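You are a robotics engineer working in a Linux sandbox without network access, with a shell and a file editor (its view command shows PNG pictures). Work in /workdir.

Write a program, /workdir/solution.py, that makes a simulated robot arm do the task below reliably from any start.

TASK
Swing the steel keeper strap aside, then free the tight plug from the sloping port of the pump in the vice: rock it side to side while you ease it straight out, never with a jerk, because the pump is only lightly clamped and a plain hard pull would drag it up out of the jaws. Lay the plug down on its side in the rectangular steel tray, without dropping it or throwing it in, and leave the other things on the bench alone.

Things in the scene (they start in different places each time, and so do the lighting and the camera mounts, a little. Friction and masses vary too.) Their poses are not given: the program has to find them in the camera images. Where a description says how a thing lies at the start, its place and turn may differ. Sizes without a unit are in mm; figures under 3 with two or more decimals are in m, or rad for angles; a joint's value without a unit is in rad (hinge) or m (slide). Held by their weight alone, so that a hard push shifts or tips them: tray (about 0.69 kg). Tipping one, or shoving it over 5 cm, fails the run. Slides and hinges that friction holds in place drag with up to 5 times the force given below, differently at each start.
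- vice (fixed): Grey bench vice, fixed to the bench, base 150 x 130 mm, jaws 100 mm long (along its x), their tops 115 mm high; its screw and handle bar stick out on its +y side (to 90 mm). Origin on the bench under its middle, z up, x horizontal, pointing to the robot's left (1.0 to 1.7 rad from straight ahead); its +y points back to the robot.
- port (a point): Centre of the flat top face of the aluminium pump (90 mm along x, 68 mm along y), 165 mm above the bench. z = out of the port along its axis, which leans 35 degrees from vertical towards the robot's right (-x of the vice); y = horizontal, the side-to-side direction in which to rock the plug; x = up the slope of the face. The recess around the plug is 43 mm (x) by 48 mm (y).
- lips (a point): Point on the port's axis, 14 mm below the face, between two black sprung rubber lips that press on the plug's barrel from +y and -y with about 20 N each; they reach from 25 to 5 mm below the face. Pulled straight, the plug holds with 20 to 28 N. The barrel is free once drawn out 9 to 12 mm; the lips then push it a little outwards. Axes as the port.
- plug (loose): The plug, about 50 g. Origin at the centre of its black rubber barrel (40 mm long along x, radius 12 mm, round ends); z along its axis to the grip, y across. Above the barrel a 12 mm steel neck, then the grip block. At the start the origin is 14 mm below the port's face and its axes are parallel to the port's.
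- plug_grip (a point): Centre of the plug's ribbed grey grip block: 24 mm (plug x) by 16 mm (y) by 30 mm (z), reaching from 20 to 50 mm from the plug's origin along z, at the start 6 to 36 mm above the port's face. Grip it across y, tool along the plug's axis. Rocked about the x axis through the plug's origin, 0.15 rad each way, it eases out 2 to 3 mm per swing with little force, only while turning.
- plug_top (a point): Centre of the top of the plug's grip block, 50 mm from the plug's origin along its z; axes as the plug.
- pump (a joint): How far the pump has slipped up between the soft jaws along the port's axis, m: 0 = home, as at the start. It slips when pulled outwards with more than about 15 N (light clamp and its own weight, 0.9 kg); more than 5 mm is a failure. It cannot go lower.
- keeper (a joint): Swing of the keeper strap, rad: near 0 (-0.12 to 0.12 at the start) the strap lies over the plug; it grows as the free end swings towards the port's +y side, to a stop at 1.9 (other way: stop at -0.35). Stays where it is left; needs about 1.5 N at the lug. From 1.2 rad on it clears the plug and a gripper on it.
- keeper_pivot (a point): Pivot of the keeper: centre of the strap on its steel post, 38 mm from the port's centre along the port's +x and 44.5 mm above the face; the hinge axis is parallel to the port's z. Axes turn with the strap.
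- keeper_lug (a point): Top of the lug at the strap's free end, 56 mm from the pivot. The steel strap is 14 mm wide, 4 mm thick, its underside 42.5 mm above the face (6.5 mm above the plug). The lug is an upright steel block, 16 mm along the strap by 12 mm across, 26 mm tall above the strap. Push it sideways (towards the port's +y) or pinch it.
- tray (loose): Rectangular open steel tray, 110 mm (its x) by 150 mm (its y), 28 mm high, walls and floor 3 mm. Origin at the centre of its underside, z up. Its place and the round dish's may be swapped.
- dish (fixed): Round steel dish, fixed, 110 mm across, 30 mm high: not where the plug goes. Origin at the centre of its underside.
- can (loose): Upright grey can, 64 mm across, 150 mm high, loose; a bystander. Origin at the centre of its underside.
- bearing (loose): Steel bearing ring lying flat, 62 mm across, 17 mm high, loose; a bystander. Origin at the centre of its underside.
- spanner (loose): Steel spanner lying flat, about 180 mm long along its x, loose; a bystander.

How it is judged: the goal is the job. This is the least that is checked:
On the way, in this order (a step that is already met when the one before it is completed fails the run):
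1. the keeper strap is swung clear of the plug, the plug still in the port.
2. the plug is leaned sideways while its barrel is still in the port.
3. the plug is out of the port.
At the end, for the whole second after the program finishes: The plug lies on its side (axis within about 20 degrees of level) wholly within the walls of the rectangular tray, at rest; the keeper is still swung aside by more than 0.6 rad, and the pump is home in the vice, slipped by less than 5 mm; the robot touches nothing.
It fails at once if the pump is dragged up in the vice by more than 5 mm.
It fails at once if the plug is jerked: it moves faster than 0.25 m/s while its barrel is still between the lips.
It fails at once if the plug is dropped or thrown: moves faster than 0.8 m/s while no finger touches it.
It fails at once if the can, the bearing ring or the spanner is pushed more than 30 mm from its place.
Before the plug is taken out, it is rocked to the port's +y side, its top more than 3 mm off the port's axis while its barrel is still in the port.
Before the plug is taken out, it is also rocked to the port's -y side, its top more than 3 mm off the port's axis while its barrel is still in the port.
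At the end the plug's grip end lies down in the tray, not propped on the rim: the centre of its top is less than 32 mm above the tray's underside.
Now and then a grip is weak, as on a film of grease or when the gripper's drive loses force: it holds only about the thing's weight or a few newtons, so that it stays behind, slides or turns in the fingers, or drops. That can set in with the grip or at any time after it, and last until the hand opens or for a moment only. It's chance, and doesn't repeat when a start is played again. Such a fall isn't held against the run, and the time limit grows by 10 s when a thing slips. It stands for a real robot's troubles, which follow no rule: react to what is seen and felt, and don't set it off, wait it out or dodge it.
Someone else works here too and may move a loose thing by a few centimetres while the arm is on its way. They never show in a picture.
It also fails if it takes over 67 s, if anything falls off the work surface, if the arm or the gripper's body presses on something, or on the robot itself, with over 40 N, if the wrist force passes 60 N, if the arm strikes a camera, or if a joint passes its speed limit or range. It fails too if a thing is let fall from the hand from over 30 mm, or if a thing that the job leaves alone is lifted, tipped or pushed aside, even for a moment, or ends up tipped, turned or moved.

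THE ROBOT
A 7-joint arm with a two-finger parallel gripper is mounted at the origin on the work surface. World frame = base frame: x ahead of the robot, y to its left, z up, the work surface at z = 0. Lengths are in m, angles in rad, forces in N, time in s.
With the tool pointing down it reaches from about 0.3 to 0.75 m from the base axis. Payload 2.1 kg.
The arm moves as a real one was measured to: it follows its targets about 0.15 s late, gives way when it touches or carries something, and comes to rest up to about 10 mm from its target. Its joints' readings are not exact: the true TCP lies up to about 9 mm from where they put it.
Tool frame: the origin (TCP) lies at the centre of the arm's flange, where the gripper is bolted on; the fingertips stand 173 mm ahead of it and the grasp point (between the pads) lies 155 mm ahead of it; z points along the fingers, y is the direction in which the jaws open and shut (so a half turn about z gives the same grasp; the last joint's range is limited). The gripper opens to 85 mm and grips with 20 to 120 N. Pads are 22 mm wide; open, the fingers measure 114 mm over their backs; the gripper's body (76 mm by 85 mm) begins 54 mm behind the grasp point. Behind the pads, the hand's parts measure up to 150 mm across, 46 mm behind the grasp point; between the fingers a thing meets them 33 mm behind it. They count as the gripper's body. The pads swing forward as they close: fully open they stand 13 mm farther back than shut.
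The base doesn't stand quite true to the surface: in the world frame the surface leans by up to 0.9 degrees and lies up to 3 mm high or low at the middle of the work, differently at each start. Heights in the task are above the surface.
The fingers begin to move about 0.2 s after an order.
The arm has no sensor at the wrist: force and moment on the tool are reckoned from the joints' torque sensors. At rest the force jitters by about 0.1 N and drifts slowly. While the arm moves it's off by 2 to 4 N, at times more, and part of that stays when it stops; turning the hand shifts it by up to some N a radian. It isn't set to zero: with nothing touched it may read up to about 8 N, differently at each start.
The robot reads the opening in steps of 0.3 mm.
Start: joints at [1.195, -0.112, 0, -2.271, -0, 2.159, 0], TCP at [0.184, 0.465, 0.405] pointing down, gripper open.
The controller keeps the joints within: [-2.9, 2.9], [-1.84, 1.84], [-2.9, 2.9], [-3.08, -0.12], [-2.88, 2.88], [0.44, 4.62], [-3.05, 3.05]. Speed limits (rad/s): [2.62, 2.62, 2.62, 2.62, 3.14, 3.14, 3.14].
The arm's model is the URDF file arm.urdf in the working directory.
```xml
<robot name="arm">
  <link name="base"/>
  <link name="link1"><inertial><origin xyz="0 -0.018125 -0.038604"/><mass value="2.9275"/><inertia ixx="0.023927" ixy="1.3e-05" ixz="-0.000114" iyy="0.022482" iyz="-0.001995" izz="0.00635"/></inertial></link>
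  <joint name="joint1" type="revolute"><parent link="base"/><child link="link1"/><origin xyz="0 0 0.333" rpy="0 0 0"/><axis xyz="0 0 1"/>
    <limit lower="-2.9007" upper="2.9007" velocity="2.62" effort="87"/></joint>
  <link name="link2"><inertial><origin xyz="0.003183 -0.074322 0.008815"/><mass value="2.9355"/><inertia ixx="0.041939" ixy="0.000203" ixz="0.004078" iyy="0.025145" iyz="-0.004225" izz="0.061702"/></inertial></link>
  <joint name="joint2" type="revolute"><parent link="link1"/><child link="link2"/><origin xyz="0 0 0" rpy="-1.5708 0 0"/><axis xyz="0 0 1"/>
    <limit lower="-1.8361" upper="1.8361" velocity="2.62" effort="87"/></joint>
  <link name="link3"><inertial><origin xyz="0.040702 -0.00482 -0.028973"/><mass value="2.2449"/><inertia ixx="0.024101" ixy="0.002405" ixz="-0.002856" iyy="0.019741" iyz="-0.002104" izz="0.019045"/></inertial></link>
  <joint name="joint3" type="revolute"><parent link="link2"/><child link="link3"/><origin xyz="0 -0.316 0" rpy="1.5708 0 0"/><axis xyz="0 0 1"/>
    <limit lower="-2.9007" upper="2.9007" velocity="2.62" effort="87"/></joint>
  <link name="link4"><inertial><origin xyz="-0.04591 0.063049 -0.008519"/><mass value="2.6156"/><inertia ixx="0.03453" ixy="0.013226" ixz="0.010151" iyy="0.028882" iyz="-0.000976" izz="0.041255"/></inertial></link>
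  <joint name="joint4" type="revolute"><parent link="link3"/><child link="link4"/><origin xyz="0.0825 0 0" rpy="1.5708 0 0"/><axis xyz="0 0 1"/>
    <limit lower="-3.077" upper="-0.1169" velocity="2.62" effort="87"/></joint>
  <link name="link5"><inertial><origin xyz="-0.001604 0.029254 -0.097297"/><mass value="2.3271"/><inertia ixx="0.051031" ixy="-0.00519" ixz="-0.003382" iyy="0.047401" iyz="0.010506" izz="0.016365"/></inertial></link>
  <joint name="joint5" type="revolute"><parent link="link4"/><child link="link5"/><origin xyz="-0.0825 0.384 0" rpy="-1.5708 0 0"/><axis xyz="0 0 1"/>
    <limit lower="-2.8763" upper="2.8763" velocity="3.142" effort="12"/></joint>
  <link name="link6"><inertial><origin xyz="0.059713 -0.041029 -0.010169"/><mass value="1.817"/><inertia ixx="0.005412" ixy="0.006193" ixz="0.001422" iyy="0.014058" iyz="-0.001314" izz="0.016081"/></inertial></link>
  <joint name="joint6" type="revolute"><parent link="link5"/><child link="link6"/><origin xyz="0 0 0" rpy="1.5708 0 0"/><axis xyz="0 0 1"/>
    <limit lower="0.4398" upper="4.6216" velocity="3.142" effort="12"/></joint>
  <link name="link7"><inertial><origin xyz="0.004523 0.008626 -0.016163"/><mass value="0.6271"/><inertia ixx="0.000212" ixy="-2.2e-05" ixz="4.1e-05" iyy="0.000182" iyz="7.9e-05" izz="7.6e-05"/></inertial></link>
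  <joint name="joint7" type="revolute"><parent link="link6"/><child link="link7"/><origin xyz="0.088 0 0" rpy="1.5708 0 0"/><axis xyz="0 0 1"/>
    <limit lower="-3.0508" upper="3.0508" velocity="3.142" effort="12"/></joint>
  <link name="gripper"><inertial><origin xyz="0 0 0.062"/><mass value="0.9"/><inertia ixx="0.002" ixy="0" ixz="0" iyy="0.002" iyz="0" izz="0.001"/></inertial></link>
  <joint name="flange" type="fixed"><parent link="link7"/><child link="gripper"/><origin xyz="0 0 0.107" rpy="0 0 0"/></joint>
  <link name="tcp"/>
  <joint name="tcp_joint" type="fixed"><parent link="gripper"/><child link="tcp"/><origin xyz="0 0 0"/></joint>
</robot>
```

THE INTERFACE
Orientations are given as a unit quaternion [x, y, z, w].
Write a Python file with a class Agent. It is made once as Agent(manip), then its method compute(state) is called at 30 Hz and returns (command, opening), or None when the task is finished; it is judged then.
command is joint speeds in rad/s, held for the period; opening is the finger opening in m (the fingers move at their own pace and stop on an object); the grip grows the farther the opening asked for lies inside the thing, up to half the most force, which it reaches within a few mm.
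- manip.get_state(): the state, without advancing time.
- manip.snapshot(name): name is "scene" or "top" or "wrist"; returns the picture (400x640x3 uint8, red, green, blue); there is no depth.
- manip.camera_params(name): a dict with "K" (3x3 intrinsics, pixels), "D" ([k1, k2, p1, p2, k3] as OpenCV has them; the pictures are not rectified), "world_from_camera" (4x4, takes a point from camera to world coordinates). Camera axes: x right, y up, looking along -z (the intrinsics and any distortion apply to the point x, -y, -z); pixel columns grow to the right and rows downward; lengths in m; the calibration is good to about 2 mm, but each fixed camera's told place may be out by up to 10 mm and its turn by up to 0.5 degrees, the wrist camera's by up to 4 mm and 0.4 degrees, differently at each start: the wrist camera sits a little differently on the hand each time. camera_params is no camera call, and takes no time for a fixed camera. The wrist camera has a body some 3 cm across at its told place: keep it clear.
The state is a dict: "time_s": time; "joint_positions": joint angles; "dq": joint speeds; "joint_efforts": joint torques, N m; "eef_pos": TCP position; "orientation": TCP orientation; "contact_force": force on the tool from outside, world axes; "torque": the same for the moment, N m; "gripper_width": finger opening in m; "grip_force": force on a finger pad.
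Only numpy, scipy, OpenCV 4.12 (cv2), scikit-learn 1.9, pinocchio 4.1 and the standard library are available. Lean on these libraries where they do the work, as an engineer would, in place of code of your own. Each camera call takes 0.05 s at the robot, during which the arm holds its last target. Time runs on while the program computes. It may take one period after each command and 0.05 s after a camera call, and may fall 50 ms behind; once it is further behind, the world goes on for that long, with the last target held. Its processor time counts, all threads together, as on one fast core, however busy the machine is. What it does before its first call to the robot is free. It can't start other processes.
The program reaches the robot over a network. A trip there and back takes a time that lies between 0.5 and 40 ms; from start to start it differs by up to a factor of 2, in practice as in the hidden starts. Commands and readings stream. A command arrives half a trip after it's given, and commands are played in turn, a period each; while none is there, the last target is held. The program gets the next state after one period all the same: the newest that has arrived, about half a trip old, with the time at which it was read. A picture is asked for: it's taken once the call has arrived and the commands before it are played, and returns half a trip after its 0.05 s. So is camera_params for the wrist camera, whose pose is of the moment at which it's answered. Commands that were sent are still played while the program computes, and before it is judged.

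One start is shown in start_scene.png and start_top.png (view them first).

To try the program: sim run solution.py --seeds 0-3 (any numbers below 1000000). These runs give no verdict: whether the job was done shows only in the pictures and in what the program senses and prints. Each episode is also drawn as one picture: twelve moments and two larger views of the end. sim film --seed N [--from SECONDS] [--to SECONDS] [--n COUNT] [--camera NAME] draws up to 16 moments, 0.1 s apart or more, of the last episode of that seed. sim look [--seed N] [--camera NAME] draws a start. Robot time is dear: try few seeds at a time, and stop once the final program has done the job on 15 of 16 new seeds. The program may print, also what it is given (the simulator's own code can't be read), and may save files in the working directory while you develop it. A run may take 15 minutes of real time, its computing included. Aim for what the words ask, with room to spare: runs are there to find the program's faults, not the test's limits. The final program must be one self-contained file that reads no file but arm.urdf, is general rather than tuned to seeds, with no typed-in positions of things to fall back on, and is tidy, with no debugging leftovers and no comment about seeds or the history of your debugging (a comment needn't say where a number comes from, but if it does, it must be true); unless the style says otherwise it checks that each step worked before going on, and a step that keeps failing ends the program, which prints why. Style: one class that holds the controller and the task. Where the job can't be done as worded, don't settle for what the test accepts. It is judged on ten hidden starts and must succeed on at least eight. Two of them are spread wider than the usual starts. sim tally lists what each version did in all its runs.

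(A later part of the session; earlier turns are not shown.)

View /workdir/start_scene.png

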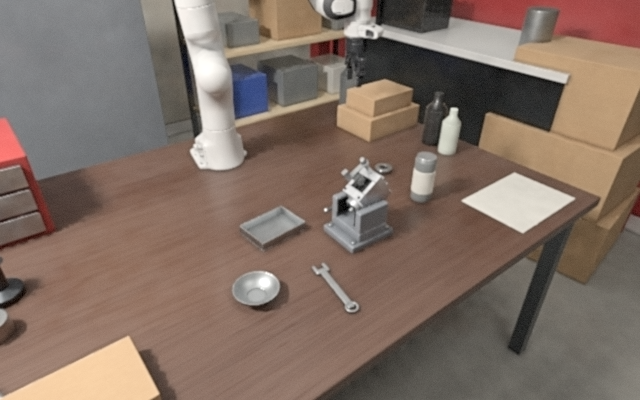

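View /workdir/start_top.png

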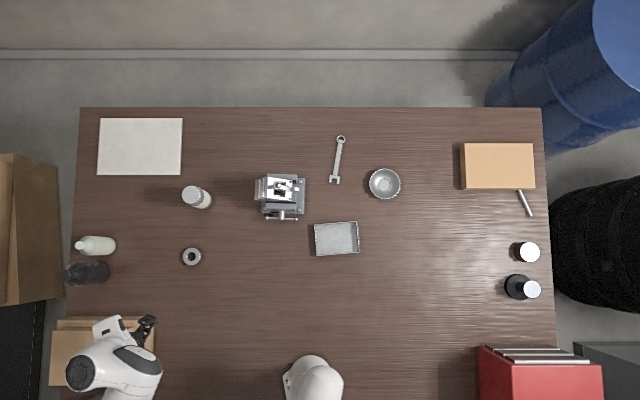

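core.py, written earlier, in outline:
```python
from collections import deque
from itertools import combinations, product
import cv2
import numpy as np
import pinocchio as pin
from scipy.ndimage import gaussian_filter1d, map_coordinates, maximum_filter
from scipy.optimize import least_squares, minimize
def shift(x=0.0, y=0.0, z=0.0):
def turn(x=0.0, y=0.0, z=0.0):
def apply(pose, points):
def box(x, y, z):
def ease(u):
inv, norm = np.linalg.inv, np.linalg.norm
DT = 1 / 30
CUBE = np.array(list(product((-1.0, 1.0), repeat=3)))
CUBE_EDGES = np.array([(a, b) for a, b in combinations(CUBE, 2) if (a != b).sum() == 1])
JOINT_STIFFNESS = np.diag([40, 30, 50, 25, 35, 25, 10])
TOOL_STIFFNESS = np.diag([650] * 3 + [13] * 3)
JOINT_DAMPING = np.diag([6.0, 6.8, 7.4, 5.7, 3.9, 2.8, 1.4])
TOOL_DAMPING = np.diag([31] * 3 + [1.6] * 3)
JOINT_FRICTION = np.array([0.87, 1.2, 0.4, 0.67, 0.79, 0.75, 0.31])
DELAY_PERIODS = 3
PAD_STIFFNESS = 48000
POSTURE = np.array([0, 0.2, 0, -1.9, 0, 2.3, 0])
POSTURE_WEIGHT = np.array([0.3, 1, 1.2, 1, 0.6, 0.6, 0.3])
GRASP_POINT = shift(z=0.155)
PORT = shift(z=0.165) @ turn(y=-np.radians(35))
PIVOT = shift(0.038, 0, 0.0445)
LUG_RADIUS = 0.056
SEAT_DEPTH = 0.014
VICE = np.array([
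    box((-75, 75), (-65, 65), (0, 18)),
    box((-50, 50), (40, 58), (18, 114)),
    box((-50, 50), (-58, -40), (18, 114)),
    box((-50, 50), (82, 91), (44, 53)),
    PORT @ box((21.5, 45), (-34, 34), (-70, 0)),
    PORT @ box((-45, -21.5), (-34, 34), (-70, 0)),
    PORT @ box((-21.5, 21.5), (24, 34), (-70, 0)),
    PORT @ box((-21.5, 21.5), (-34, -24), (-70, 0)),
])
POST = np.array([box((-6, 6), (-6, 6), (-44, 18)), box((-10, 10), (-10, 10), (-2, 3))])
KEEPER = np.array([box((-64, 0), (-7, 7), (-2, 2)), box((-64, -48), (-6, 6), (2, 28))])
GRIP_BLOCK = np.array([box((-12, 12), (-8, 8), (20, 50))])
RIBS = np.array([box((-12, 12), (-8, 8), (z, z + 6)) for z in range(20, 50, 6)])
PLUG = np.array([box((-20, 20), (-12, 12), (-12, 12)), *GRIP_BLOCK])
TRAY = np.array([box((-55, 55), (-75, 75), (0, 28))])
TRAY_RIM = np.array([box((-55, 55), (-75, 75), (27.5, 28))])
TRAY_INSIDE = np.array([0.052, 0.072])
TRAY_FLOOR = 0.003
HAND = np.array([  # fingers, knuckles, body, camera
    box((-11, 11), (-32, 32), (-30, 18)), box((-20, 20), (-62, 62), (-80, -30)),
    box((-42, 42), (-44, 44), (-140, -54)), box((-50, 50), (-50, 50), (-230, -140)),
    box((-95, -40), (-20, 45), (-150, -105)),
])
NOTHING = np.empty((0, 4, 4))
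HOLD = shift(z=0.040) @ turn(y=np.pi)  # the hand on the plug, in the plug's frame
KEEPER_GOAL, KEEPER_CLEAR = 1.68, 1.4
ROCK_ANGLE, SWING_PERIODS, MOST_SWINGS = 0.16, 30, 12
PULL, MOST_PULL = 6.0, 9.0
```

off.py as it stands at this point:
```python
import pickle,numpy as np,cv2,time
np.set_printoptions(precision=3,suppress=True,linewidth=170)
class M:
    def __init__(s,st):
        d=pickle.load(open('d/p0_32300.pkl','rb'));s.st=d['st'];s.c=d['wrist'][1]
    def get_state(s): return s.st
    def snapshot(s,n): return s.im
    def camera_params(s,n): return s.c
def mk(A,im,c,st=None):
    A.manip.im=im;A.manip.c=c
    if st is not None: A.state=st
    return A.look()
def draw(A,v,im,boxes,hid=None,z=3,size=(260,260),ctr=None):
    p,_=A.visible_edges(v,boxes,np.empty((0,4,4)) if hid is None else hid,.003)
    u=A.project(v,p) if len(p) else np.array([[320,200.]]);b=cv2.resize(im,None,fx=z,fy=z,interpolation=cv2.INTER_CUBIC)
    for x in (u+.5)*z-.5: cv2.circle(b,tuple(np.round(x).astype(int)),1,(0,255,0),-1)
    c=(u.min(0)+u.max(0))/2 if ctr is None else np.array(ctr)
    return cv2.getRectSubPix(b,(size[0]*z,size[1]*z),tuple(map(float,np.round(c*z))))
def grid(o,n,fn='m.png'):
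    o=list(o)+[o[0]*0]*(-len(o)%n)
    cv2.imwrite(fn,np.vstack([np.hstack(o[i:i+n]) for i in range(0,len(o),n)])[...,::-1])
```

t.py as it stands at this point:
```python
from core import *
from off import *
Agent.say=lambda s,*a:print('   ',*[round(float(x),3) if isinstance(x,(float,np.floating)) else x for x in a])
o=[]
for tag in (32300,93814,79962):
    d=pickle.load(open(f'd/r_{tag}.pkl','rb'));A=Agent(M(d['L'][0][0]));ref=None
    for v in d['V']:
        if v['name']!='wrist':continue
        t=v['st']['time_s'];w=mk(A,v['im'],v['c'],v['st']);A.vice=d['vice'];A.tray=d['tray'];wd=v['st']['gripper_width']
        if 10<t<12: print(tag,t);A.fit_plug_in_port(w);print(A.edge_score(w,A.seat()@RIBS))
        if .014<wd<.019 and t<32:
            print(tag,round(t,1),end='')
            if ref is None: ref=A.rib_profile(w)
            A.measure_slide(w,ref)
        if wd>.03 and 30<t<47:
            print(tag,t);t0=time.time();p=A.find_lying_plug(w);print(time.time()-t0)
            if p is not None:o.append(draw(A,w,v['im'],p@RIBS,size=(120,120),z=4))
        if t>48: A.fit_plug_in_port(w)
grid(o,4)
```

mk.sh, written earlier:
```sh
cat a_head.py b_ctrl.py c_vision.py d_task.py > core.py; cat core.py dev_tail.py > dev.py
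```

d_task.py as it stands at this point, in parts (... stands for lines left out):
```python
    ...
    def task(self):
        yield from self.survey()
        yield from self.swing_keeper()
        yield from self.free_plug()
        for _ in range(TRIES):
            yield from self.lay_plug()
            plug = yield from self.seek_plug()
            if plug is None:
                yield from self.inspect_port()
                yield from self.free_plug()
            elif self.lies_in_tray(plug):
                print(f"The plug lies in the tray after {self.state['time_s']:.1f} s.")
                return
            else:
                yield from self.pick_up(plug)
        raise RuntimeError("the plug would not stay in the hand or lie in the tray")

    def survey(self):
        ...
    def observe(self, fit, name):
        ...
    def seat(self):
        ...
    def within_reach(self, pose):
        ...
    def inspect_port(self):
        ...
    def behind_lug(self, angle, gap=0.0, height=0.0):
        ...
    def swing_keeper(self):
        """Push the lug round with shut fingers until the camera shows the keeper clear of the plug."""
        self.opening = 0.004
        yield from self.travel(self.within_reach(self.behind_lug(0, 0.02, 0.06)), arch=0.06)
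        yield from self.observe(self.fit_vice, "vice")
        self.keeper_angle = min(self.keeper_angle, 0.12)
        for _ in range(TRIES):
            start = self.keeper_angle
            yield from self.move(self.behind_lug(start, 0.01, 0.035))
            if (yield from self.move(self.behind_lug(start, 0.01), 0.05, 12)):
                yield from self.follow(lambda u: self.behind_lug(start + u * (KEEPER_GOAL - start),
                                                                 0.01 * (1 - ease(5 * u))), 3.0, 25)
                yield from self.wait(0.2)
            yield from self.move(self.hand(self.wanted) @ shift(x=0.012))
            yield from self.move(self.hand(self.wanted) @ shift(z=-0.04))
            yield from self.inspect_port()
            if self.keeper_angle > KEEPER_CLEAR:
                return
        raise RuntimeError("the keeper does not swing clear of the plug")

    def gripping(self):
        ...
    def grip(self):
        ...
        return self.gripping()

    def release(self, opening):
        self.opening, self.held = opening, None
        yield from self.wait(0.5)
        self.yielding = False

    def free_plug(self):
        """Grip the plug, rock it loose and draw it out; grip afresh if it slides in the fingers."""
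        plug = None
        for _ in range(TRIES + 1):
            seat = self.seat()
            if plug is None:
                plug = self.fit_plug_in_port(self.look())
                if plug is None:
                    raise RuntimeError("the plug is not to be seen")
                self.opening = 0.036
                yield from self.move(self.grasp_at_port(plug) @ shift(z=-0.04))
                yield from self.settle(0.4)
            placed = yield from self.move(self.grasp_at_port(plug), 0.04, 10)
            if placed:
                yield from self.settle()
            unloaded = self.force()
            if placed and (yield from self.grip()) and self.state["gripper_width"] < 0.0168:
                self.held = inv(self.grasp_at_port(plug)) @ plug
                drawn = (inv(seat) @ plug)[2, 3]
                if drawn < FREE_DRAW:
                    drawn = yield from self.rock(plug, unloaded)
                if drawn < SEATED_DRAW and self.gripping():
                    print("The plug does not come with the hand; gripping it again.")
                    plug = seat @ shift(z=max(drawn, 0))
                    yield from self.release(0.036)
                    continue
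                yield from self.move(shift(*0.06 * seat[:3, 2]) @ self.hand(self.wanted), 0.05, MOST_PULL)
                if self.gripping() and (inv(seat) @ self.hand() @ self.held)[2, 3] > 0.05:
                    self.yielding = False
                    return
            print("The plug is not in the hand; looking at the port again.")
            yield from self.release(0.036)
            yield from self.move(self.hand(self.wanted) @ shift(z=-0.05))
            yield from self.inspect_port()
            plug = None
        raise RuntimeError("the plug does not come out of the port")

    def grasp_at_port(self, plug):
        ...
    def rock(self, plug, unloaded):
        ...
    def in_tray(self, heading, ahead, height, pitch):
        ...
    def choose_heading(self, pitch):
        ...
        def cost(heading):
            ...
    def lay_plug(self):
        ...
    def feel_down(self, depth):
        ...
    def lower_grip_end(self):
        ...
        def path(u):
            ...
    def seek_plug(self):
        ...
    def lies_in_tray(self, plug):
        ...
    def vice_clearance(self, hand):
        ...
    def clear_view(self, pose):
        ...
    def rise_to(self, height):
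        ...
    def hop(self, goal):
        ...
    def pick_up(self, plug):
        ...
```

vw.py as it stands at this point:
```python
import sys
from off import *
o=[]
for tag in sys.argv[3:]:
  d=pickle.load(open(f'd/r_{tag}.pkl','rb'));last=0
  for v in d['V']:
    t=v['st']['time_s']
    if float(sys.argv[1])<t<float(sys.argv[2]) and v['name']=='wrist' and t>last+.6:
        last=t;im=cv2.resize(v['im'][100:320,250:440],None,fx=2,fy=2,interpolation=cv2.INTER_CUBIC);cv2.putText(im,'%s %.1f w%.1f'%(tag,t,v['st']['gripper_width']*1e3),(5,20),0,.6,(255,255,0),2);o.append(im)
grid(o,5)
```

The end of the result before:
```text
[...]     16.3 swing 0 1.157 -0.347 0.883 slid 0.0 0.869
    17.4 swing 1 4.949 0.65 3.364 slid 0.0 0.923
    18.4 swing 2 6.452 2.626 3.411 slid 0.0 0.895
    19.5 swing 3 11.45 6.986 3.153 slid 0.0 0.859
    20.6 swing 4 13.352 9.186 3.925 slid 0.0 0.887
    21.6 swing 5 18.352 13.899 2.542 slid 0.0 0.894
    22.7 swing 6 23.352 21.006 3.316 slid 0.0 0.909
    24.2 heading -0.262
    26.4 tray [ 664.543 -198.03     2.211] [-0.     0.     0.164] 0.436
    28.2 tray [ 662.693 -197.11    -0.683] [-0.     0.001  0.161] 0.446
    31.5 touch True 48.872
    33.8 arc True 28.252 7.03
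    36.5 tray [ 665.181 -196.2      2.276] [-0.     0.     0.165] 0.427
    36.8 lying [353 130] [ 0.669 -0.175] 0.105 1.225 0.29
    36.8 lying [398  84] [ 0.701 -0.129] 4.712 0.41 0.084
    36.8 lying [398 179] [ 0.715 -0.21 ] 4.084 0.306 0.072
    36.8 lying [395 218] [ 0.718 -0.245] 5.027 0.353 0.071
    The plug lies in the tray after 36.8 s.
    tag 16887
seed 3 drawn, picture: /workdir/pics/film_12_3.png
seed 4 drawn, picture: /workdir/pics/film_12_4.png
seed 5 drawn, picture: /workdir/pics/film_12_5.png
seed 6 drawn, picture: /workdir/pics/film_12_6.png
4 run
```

```bash
cd /workdir; python - <<'E'
s=open('d_task.py').read()
s=s.replace('''        yield from self.swing_keeper()
        yield from self.free_plug()''','''        yield from self.swing_keeper()
        yield from self.free_plug(self.seat())''').replace('''                yield from self.inspect_port()
                yield from self.free_plug()''','''                yield from self.free_plug(None)''')
a=s.index('    def free_plug');b=s.index('            placed =')
s=s[:a]+'''    def free_plug(self, plug):
        """Grip the plug (look for it if its pose is None), rock it loose and draw it out of the port."""
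        for _ in range(TRIES + 1):
            if plug is None:
                yield from self.inspect_port()
                plug = self.fit_plug_in_port(self.look())
                if plug is None:
                    raise RuntimeError("the plug is not to be seen")
            seat, grasp = self.seat(), self.grasp_at_port(plug)
            self.opening = 0.036
            if norm((grasp - self.hand())[:3, 3]) > 0.03:
                yield from self.move(grasp @ shift(z=-0.04))
                yield from self.settle(0.4)
'''+s[b:].replace("self.grasp_at_port(plug)","grasp").replace('''            yield from self.inspect_port()
            plug = None''','''            plug = None''')
open('d_task.py','w').write(s)
E
sh mk.sh
cat > inj.py <<'E'

Dev=Agent
class Agent(Dev):
    stage=0
    def names(s):
        g=s.steps;n=[]
        while g is not None: n.append(g.gi_code.co_name);g=g.gi_yieldfrom
        return n
    def compute(s,st):
        r=super().compute(st)
        if r is None: return r
        n=s.names();t=st['time_s']
        if s.stage==0 and s.held is not None:
            out=(inv(s.seat())@s.hand()@s.held)[2,3];far=norm((s.hand()-s.vice)[:2,3])
            if dict(weak=True,topple=out>.018,drop=far>.14,weakcarry=out>.05)[MODE]: s.stage=1;s.t0=t;s.say('INJECT')
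        if s.stage==1:
            if MODE.startswith('weak'):
                if s.opening>.025: s.stage=2
                else:
                    s.o=getattr(s,'o',.0158)
                    if t>s.t0+.3: s.o+=np.clip((st['grip_force']-(.9 if MODE=='weak' else .5))/48000*.08,-1e-5,2e-5)
                    return r[0],s.o
            elif t<s.t0+(.5 if MODE=='drop' else 2.5): return r[0],.04
            else: s.stage=2
        return r
E
cat >> mk.sh <<'E'
for m in weak topple drop weakcarry; do (cat dev.py inj.py; echo "MODE='$m'") > dev_$m.py; done
E
sh mk.sh; sim run dev_weak.py --seeds 4;  sim run dev_drop.py --seeds 1;  sim run dev_topple.py --seeds 7
```

```text
seed 4: ran (65.53 s, 3.23 s of it while the program computed)
  peaks (forces smoothed over 0.04 s; joint_speed as a share of its limit): {'wrist_N': 6.96, 'joint_speed': 0.37}
  printed:
    0.0 coarse 0.692 0.134 1.04 0.761
    0.0 coarse 0.411 -0.225 -0.039 0.672
    3.8 vice [708.267 128.506 163.328] [-0.013  0.005  1.012] 0.38
    3.8 keeper -0.05
    11.3 vice [705.991 128.288 165.136] [-0.004  0.001  1.046] 0.447
    11.3 keeper 1.7
    15.0 INJECT
    16.1 swing 0 1.292 -0.084 -0.414 slid 0.0 0.901
    17.2 swing 1 5.083 1.043 0.943 slid 0.0 0.867
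    18.3 swing 2 9.716 4.704 2.07 slid 1.5 0.726
    19.3 swing 3 14.716 9.277 1.991 slid 1.5 0.514
    20.4 swing 4 19.389 10.831 2.381 slid 5.5 0.614
    21.5 swing 5 24.389 15.48 0.879 slid 5.5 0.393
    22.6 swing 6 29.389 20.16 2.985 slid 5.5 0.504
    24.0 heading 0.0
    26.3 tray [ 425.783 -236.321    0.436] [-0.   -0.   -0.02] 0.445
    28.0 tray [ 424.054 -234.135   -0.823] [-0.     0.001 -0.024] 0.411
    32.4 touch False 29.065
    34.9 tray [ 426.067 -235.932    0.182] [-0.     0.    -0.022] 0.44
    35.2 lying [393 221] [ 0.469 -0.294] 4.922 0.47 0.078
    35.2 lying [341 225] [ 0.423 -0.296] 1.466 0.257 0.077
    35.2 lying [296 221] [ 0.382 -0.291] 3.142 0.38 0.075
    35.2 lying [562 241] [ 0.619 -0.315] 0.628 0.209 0.03
    The plug is not lying in the tray; fetching it.
    36.9 lying [365 163] [ 0.468 -0.298] 3.142 0.396 0.08
    36.9 lying [301 163] [ 0.383 -0.296] 3.142 0.347 0.064
    36.9 lying [328 163] [ 0.419 -0.297] 1.466 0.203 0.048
    36.9 lying [429 198] [ 0.552 -0.347] 0.314 0.425 0.047
    41.5 vice [706.044 128.523 165.186] [-0.004  0.002  1.042] 0.434
    41.5 keeper 1.675
    41.9 plug in port [-0.001  0.006 -0.054 -0.005] 0.323
    46.8 swing 0 7.604 7.993 -1.92 slid 0.0 0.857
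    47.9 swing 1 11.396 12.215 -4.378 slid 0.0 0.909
    49.0 swing 2 16.396 14.214 0.614 slid 0.0 0.674
    50.0 swing 3 21.396 18.169 -0.094 slid 0.0 0.896
    51.5 heading 0.0
    53.8 tray [ 425.871 -236.08    -0.176] [-0.     0.    -0.021] 0.451
    55.4 tray [ 423.658 -233.572   -0.914] [-0.     0.001 -0.024] 0.414
    58.9 touch True 46.533
    61.1 arc True 28.243 3.862
    63.6 tray [ 425.987 -236.337    0.451] [-0.    -0.    -0.017] 0.444
    63.9 lying [347 133] [ 0.429 -0.214] 0.0 1.195 0.251
    63.9 lying [296 221] [ 0.382 -0.291] 3.142 0.42 0.083
    63.9 lying [394 221] [ 0.469 -0.293] 4.922 0.489 0.078
    63.9 lying [340 226] [ 0.421 -0.296] 2.932 0.44 0.064
    The plug lies in the tray after 63.9 s.
    tag 22495
seed 4 drawn, picture: /workdir/pics/film_13_4.png
1 run
seed 1: ran (54.13 s, 2.85 s of it while the program computed)
  peaks (forces smoothed over 0.04 s; joint_speed as a share of its limit): {'wrist_N': 9.86, 'joint_speed': 0.71}
  printed:
    0.0 coarse 0.607 0.223 1.661 0.8
    0.0 coarse 0.515 -0.381 0.013 0.756
    3.5 vice [625.809 204.451 161.655] [-0.002  0.003  1.638] 0.34
    3.5 keeper -0.1
    11.0 vice [619.271 203.21  163.031] [-0.001  0.001  1.641] 0.374
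    11.0 keeper 1.625
    15.9 swing 0 1.292 0.309 1.247 slid 0.0 0.905
    17.0 swing 1 5.083 2.604 2.719 slid 0.0 0.923
    18.1 swing 2 8.239 4.247 4.198 slid 0.0 0.928
    19.1 swing 3 12.714 8.972 3.741 slid 0.0 0.929
    20.2 swing 4 15.789 11.032 3.877 slid 0.0 0.934
    21.3 swing 5 20.047 17.244 3.06 slid 0.0 0.936
    22.4 swing 6 25.047 21.924 2.805 slid 0.0 0.918
    23.8 heading -0.262
    24.6 INJECT
    26.7 tray [ 519.58  -403.047    0.014] [-0.     0.     0.009] 0.44
    28.3 tray [ 520.759 -402.438   -0.389] [-0.001  0.     0.007] 0.436
    28.6 lying [301  86] [ 0.481 -0.341] 1.676 0.514 0.134
    28.6 lying [297 221] [ 0.48  -0.461] 3.246 0.392 0.077
    28.6 lying [314  22] [ 0.492 -0.285] 4.398 0.535 0.059
    28.6 lying [297 178] [ 0.479 -0.422] 3.246 0.271 0.057
    The plug is not lying in the tray; fetching it.
    30.1 lying [294  55] [ 0.482 -0.342] 1.676 0.47 0.116
    30.1 lying [374 121] [ 0.585 -0.421] 5.864 0.309 0.056
    30.1 lying [294 118] [ 0.481 -0.419] 3.246 0.208 0.038
    30.1 lying [294  99] [ 0.481 -0.395] 6.178 0.205 0.037
    32.2 lying [234 190] [ 0.432 -0.24 ] 2.932 0.235 0.065
    32.2 lying [370 179] [ 0.612 -0.223] 3.037 0.94 0.061
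    32.2 lying [302 209] [ 0.523 -0.264] 5.131 0.315 0.04
    32.2 lying [295 158] [ 0.513 -0.197] 5.55 0.387 0.036
    34.1 lying [115 160] [ 0.427 -0.22 ] 1.257 0.419 0.118
    34.1 lying [124 214] [ 0.434 -0.264] 2.199 0.371 0.117
    34.1 lying [340 163] [ 0.611 -0.222] 3.037 1.089 0.075
    34.1 lying [221 218] [ 0.513 -0.267] 5.027 0.421 0.074
    39.1 pick at 19.217
    41.0 picked 14.996
    41.7 heading 0.0
    43.8 tray [ 520.702 -402.874   -0.938] [-0.    0.    0.01] 0.44
    45.1 tray [ 520.392 -402.065   -1.458] [-0.     0.     0.008] 0.448
    49.5 touch True 26.665
    52.2 tray [ 518.487 -402.763   -0.636] [-0.001  0.     0.014] 0.432
    52.5 lying [340 179] [ 0.521 -0.42 ] 3.246 1.057 0.193
    52.5 lying [293  90] [ 0.478 -0.342] 6.178 0.516 0.118
    52.5 lying [290 228] [ 0.476 -0.465] 3.142 0.394 0.07
    52.5 lying [309  25] [ 0.492 -0.286] 4.398 0.537 0.066
    The plug lies in the tray after 52.5 s.
    tag 93814
seed 1 drawn, picture: /workdir/pics/film_14_1.png
1 run
seed 7: ran (51.75 s, 2.4 s of it while the program computed)
  peaks (forces smoothed over 0.04 s; joint_speed as a share of its limit): {'wrist_N': 13.71, 'joint_speed': 0.36}
  printed:
    0.0 coarse 0.607 0.104 1.173 0.762
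    0.0 coarse 0.459 -0.061 -0.093 0.702
    3.3 vice [612.366  96.351 167.711] [-0.014 -0.004  1.138] 0.502
    3.3 keeper 0.025
    10.8 vice [609.487  97.079 167.95 ] [-0.008 -0.001  1.139] 0.462
    10.8 keeper 1.625
    15.8 swing 0 1.292 -0.506 -0.208 slid 0.0 0.14
    16.9 swing 1 5.061 0.48 3.736 slid 0.0 0.443
    17.9 swing 2 6.905 0.622 4.156 slid 2.0 0.509
    19.0 swing 3 11.606 4.554 2.883 slid 2.5 0.499
    20.1 swing 4 13.213 7.314 3.651 slid 2.0 0.594
    21.1 swing 5 18.112 12.15 2.537 slid 2.0 0.538
    21.5 INJECT
    22.2 swing 6 23.112 18.854 2.382 slid 2.0 0.049
    23.3 swing 7 28.112 23.706 2.273 slid 2.0 0.424
    The plug is not in the hand; looking at the port again.
    27.2 vice [609.398  97.097 168.042] [-0.009 -0.001  1.141] 0.464
    27.2 keeper 1.625
    27.6 plug in port [-0.005  0.005 -0.015 -0.087] 0.42
    32.7 swing 0 5.842 5.231 -0.53 slid 0.0 0.917
    33.8 swing 1 9.634 6.802 1.903 slid 0.0 0.945
    34.9 swing 2 14.634 11.891 1.507 slid 0.0 0.942
    35.9 swing 3 19.634 16.812 1.724 slid 0.0 0.957
    37.0 swing 4 24.634 22.246 1.847 slid 0.0 0.965
    38.5 heading 0.0
    40.0 tray [463.994 -72.129   0.288] [-0.   -0.   -0.12] 0.519
    41.7 tray [461.28  -72.473  -2.152] [-0.    -0.    -0.119] 0.533
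    45.7 touch True 40.685
    47.3 arc False 38.823 7.676
    49.8 tray [463.912 -71.392   0.678] [ 0.    -0.    -0.122] 0.508
    50.2 lying [342 159] [ 0.462 -0.075] 0.105 1.166 0.298
    50.2 lying [396 218] [ 0.503 -0.133] 4.817 0.559 0.095
    50.2 lying [332 222] [ 0.446 -0.13 ] 1.257 0.343 0.079
    50.2 lying [400 158] [ 0.513 -0.08 ] 3.142 0.306 0.071
    The plug lies in the tray after 50.2 s.
    tag 97124
seed 7 drawn, picture: /workdir/pics/film_15_7.png
1 run
```

```bash
cd /workdir; sed -i 's/100:320,250:440/150:320,270:460/' vw.py; python vw.py 14 27 22495; cp m.png m2.png; python vw.py 14 51 97124
```

View /workdir/m2.png

View /workdir/m.png

View /workdir/pics/film_14_1.png

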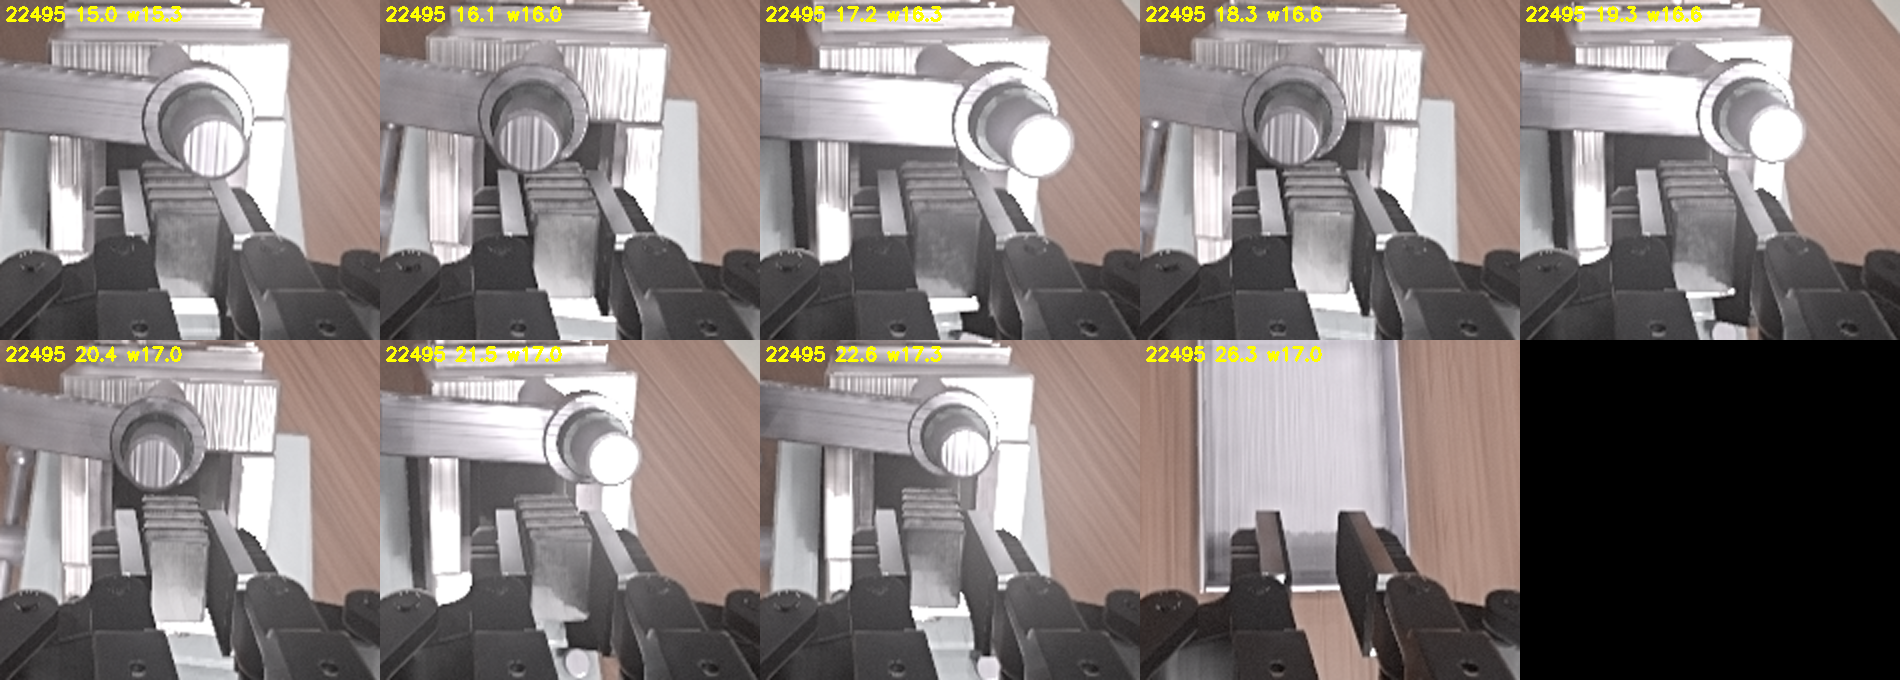

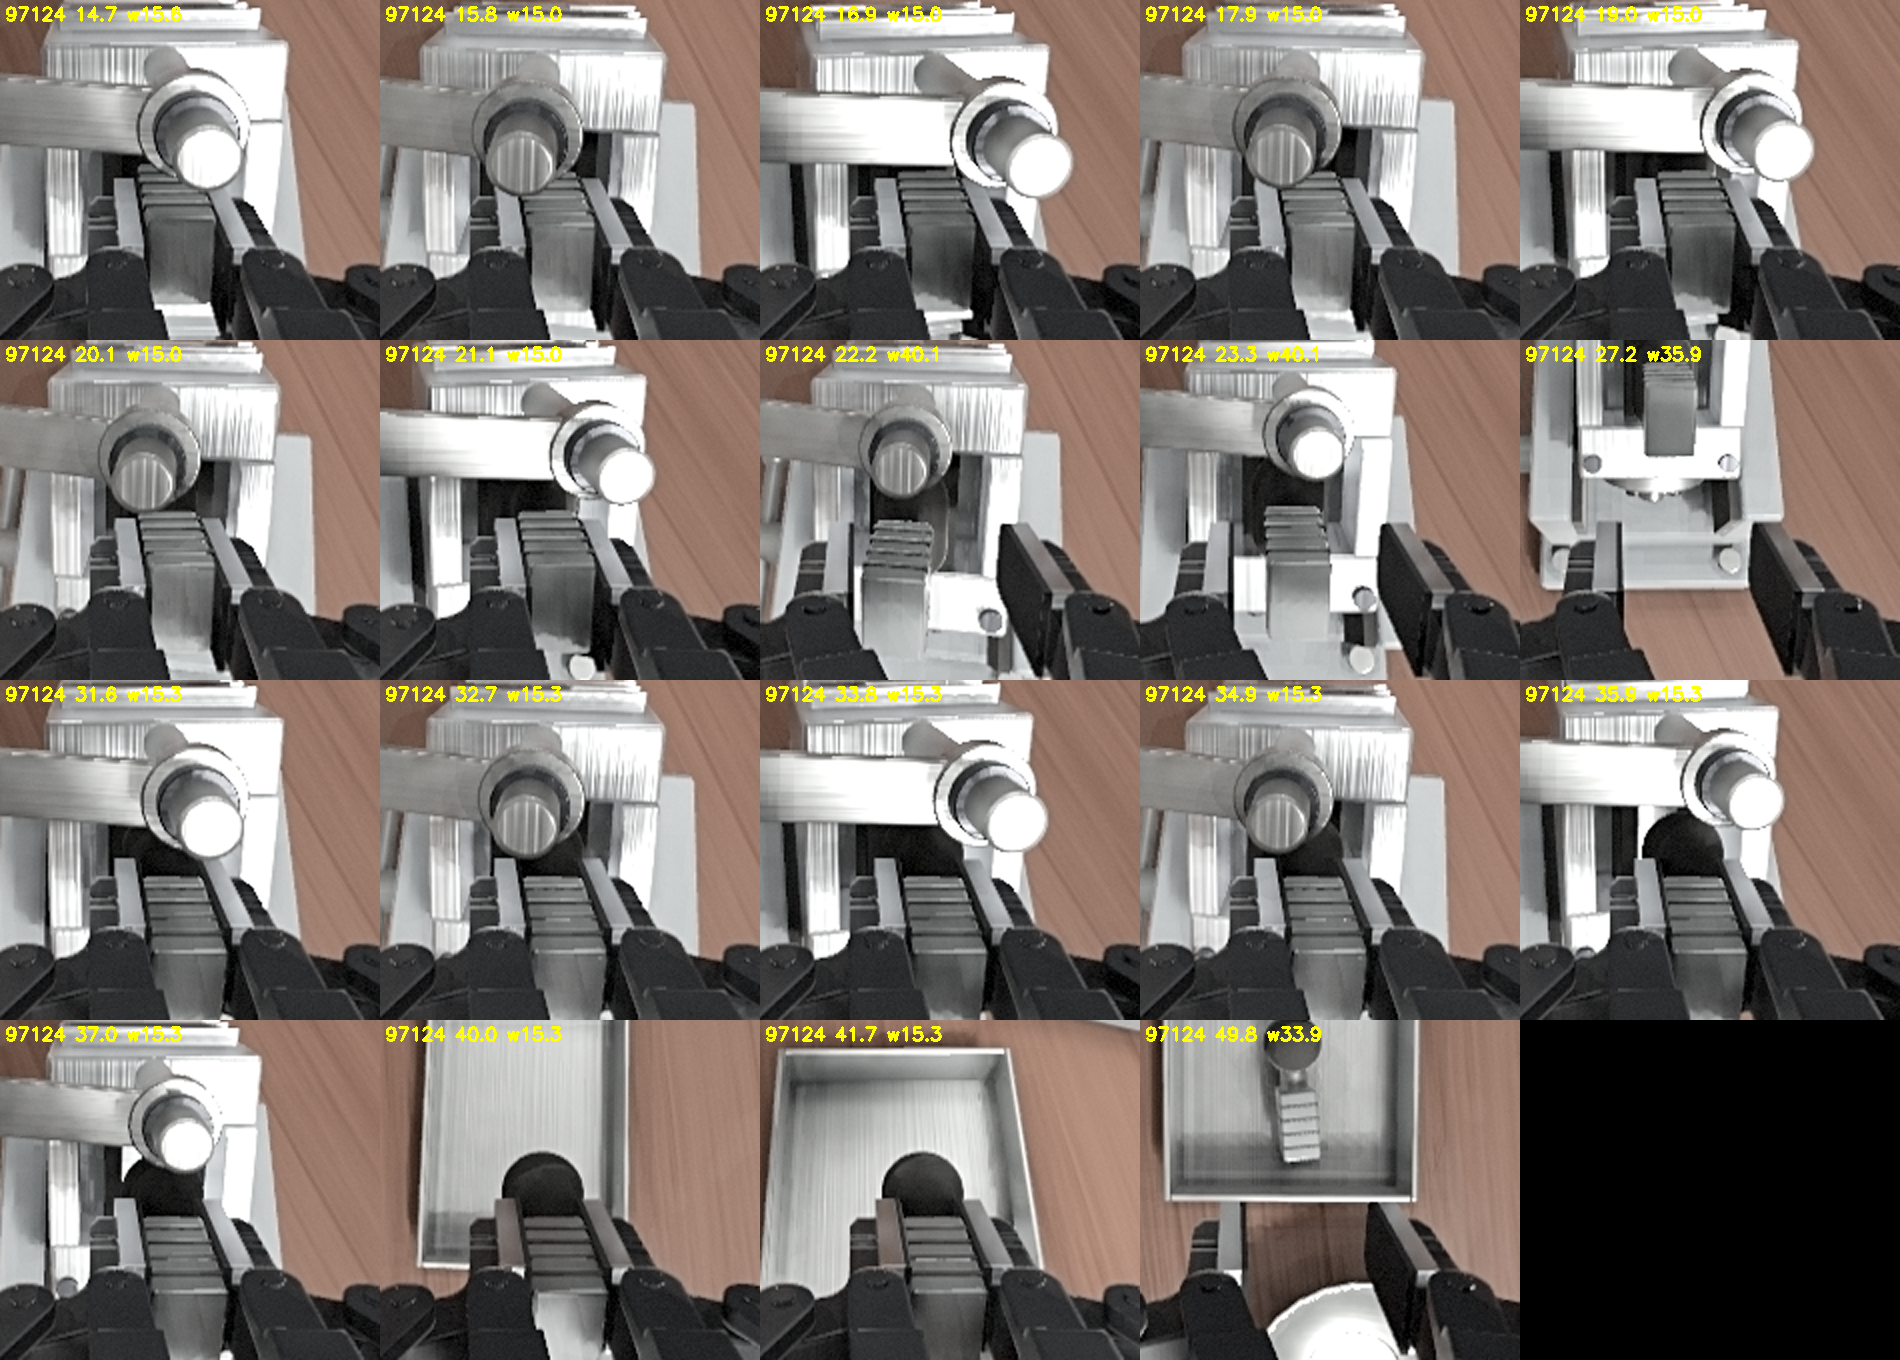

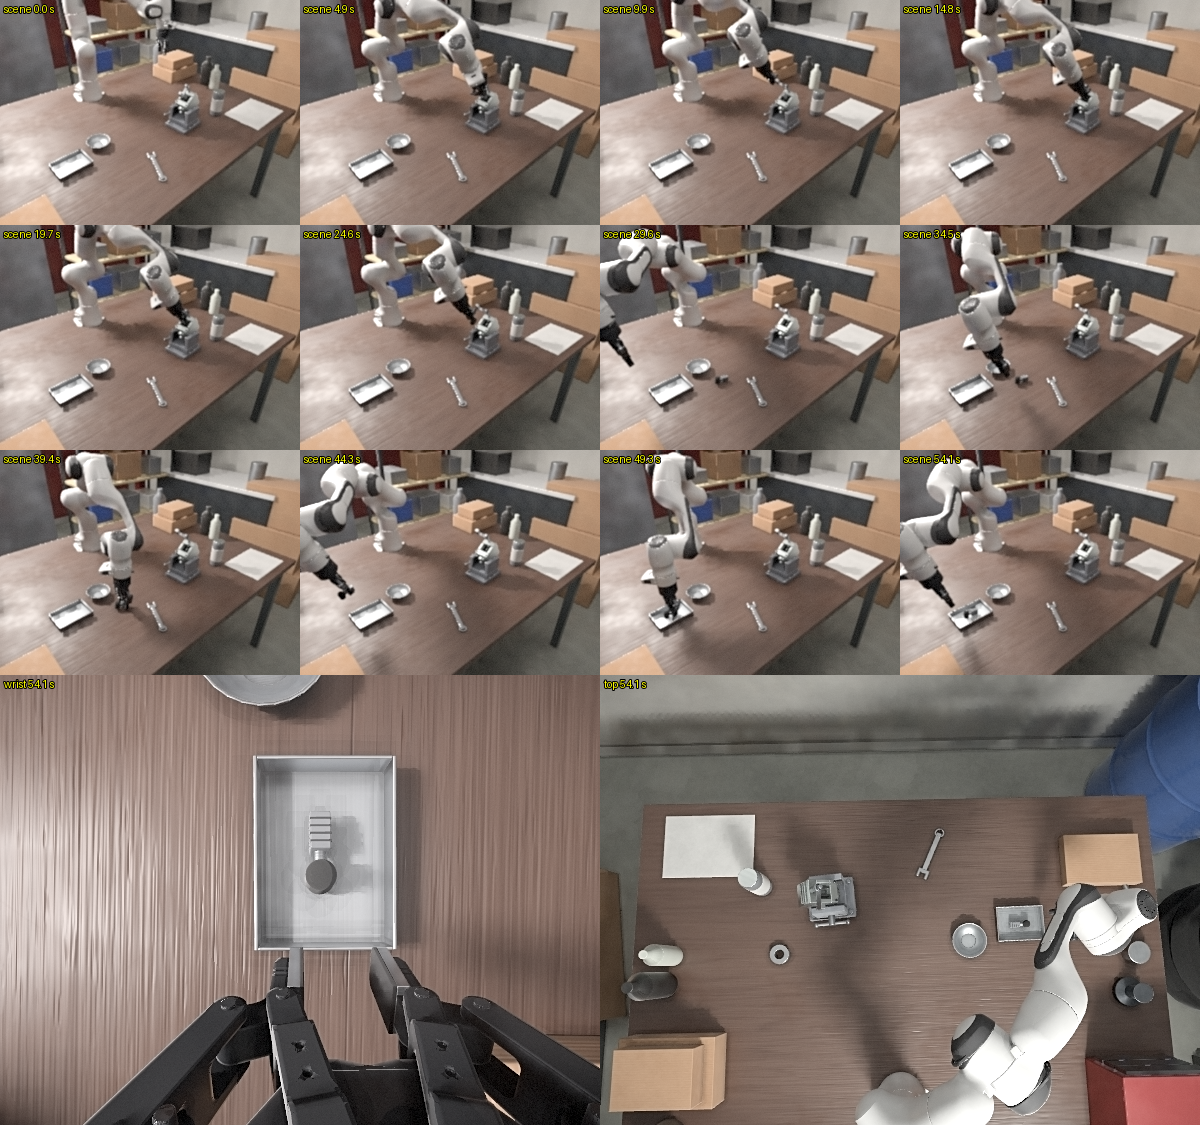

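```bash
cd /workdir; cat > t.py <<'E'
from core import *
from off import *
Agent.say=lambda s,*a:print('   ',*[round(float(x),3) if isinstance(x,(float,np.floating)) else x for x in a])
np.set_printoptions(precision=2,linewidth=200)
for tag in (22495,97124,69090,16887):
    d=pickle.load(open(f'd/r_{tag}.pkl','rb'));A=Agent(M(0));ref=None;print(tag)
    for v in d['V']:
        t=v['st']['time_s']
        if v['who'][-1]!='rock' or t>24:continue
        w=mk(A,v['im'],v['c'],v['st']);A.vice=v['vice'];p=(inv(A.seat())@w['hand'])[:3,3];o=(inv(A.seat())@w['hand']@inv(HOLD))[2,3]
        if ref is None: ref=A.rib_profile(w);p0=p;o0=o
        dx=(p-p0)[0];S=np.arange(-.003,.016,.0005);r=[]
        for x in (0,dx):
            l=np.array([np.corrcoef(A.rib_profile({**w,'hand':w['hand']@shift(x=x)},s),ref)[0,1] for s in S]);r+=[S[l.argmax()]*1e3,l.max()]
        X=np.arange(-.004,.0041,.0005)
        l=np.array([[np.corrcoef(A.rib_profile({**w,'hand':w['hand']@shift(x=x)},s),ref)[0,1] for s in S] for x in X]);i,j=np.unravel_index(l.argmax(),l.shape)
        print(round(t,1),'rise %.1f dx %.1f'%((o-o0)*1e3,dx*1e3),np.array(r),np.array([X[i]*1e3,S[j]*1e3,l.max()]))
d=pickle.load(open(f'd/r_93814.pkl','rb'));r=np.array([abs(l[0]['dq'])/A.model.velocityLimit for l in d['L']]);i,j=np.unravel_index(r.argmax(),r.shape);print(d['L'][i][0]['time_s'],j,r.max())
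E
python t.py
```

```text
22495
15.0 rise 0.0 dx 0.0 [0. 1. 0. 1.] [0. 0. 1.]
16.1 rise -0.0 dx 0.0 [0.  0.9 0.  0.9] [0.  0.  0.9]
17.2 rise 1.2 dx 0.2 [0.   0.87 0.5  0.85] [0.   0.   0.87]
18.3 rise 6.1 dx 1.6 [1.5  0.73 4.5  0.78] [1.   3.5  0.75]
19.3 rise 10.9 dx 1.7 [7.   0.55 5.   0.73] [2.   5.5  0.75]
20.4 rise 16.3 dx 2.3 [ 5.5   0.61 10.5   0.68] [1.5  9.   0.68]
21.5 rise 21.1 dx 2.2 [12.5   0.6  11.    0.58] [ 1.5 15.5  0.7]
22.6 rise 25.6 dx 2.5 [12.    0.59 10.5   0.44] [ 1.5  15.    0.66]
97124
14.7 rise 0.0 dx 0.0 [0. 1. 0. 1.] [0. 0. 1.]
15.8 rise -0.8 dx 1.8 [-3.    0.64  0.    0.69] [ 1.5 -0.5  0.7]
16.9 rise 0.3 dx 1.7 [-3.    0.59 -0.5   0.77] [2.  0.5 0.8]
17.9 rise 2.4 dx 1.7 [-3.    0.52  0.    0.65] [2.   0.5  0.65]
19.0 rise 6.9 dx 1.6 [-3.    0.66 -0.5   0.82] [ 0.5  -2.5   0.82]
20.1 rise 9.1 dx 1.7 [2.   0.59 5.5  0.51] [-2.   -2.    0.66]
21.1 rise 14.8 dx 1.5 [ 2.    0.54 -0.5   0.59] [4.   4.5  0.65]
22.2 rise 20.7 dx 3.6 [10.    0.07  2.5   0.35] [4.   3.   0.38]
23.3 rise 25.9 dx 0.6 [-2.5   0.45  6.    0.46] [ 0.5  -1.5   0.46]
69090
14.8 rise 0.0 dx 0.0 [0. 1. 0. 1.] [0. 0. 1.]
15.8 rise -0.2 dx 0.2 [0.   0.9  0.5  0.86] [-0.5 -1.   0.9]
16.9 rise 2.6 dx 0.3 [0.   0.83 0.5  0.84] [0.5  1.   0.85]
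18.0 rise 4.9 dx 0.2 [0.   0.89 0.5  0.86] [0.5 1.  0.9]
19.0 rise 9.4 dx 0.3 [0.   0.76 0.5  0.74] [-1.5  -3.    0.78]
20.1 rise 12.0 dx 0.1 [0.   0.79 0.5  0.75] [1.5  3.   0.81]
21.2 rise 21.1 dx -1.2 [ 0.    0.71 -2.5   0.69] [1.   2.   0.72]
22.2 rise 25.0 dx 0.9 [0.   0.81 2.   0.79] [-0.5  -1.    0.81]
16887
15.2 rise 0.0 dx 0.0 [0. 1. 0. 1.] [0. 0. 1.]
16.3 rise -0.4 dx 0.1 [0.   0.87 0.5  0.82] [0.   0.   0.87]
17.4 rise 0.8 dx 0.2 [0.   0.92 0.5  0.87] [-0.5  -1.    0.93]
18.4 rise 2.8 dx 0.2 [0.   0.9  0.5  0.86] [0.  0.  0.9]
19.5 rise 7.2 dx 0.2 [0.   0.86 0.5  0.82] [-1.5  -3.    0.87]
20.6 rise 9.3 dx 0.2 [0.   0.89 0.5  0.85] [0.   0.   0.89]
21.6 rise 14.1 dx 0.2 [0.   0.9  0.5  0.89] [0.  0.  0.9]
22.7 rise 21.5 dx 2.1 [0.   0.91 4.   0.8 ] [0.   0.   0.91]
46.075 3 0.7133106009064806
```

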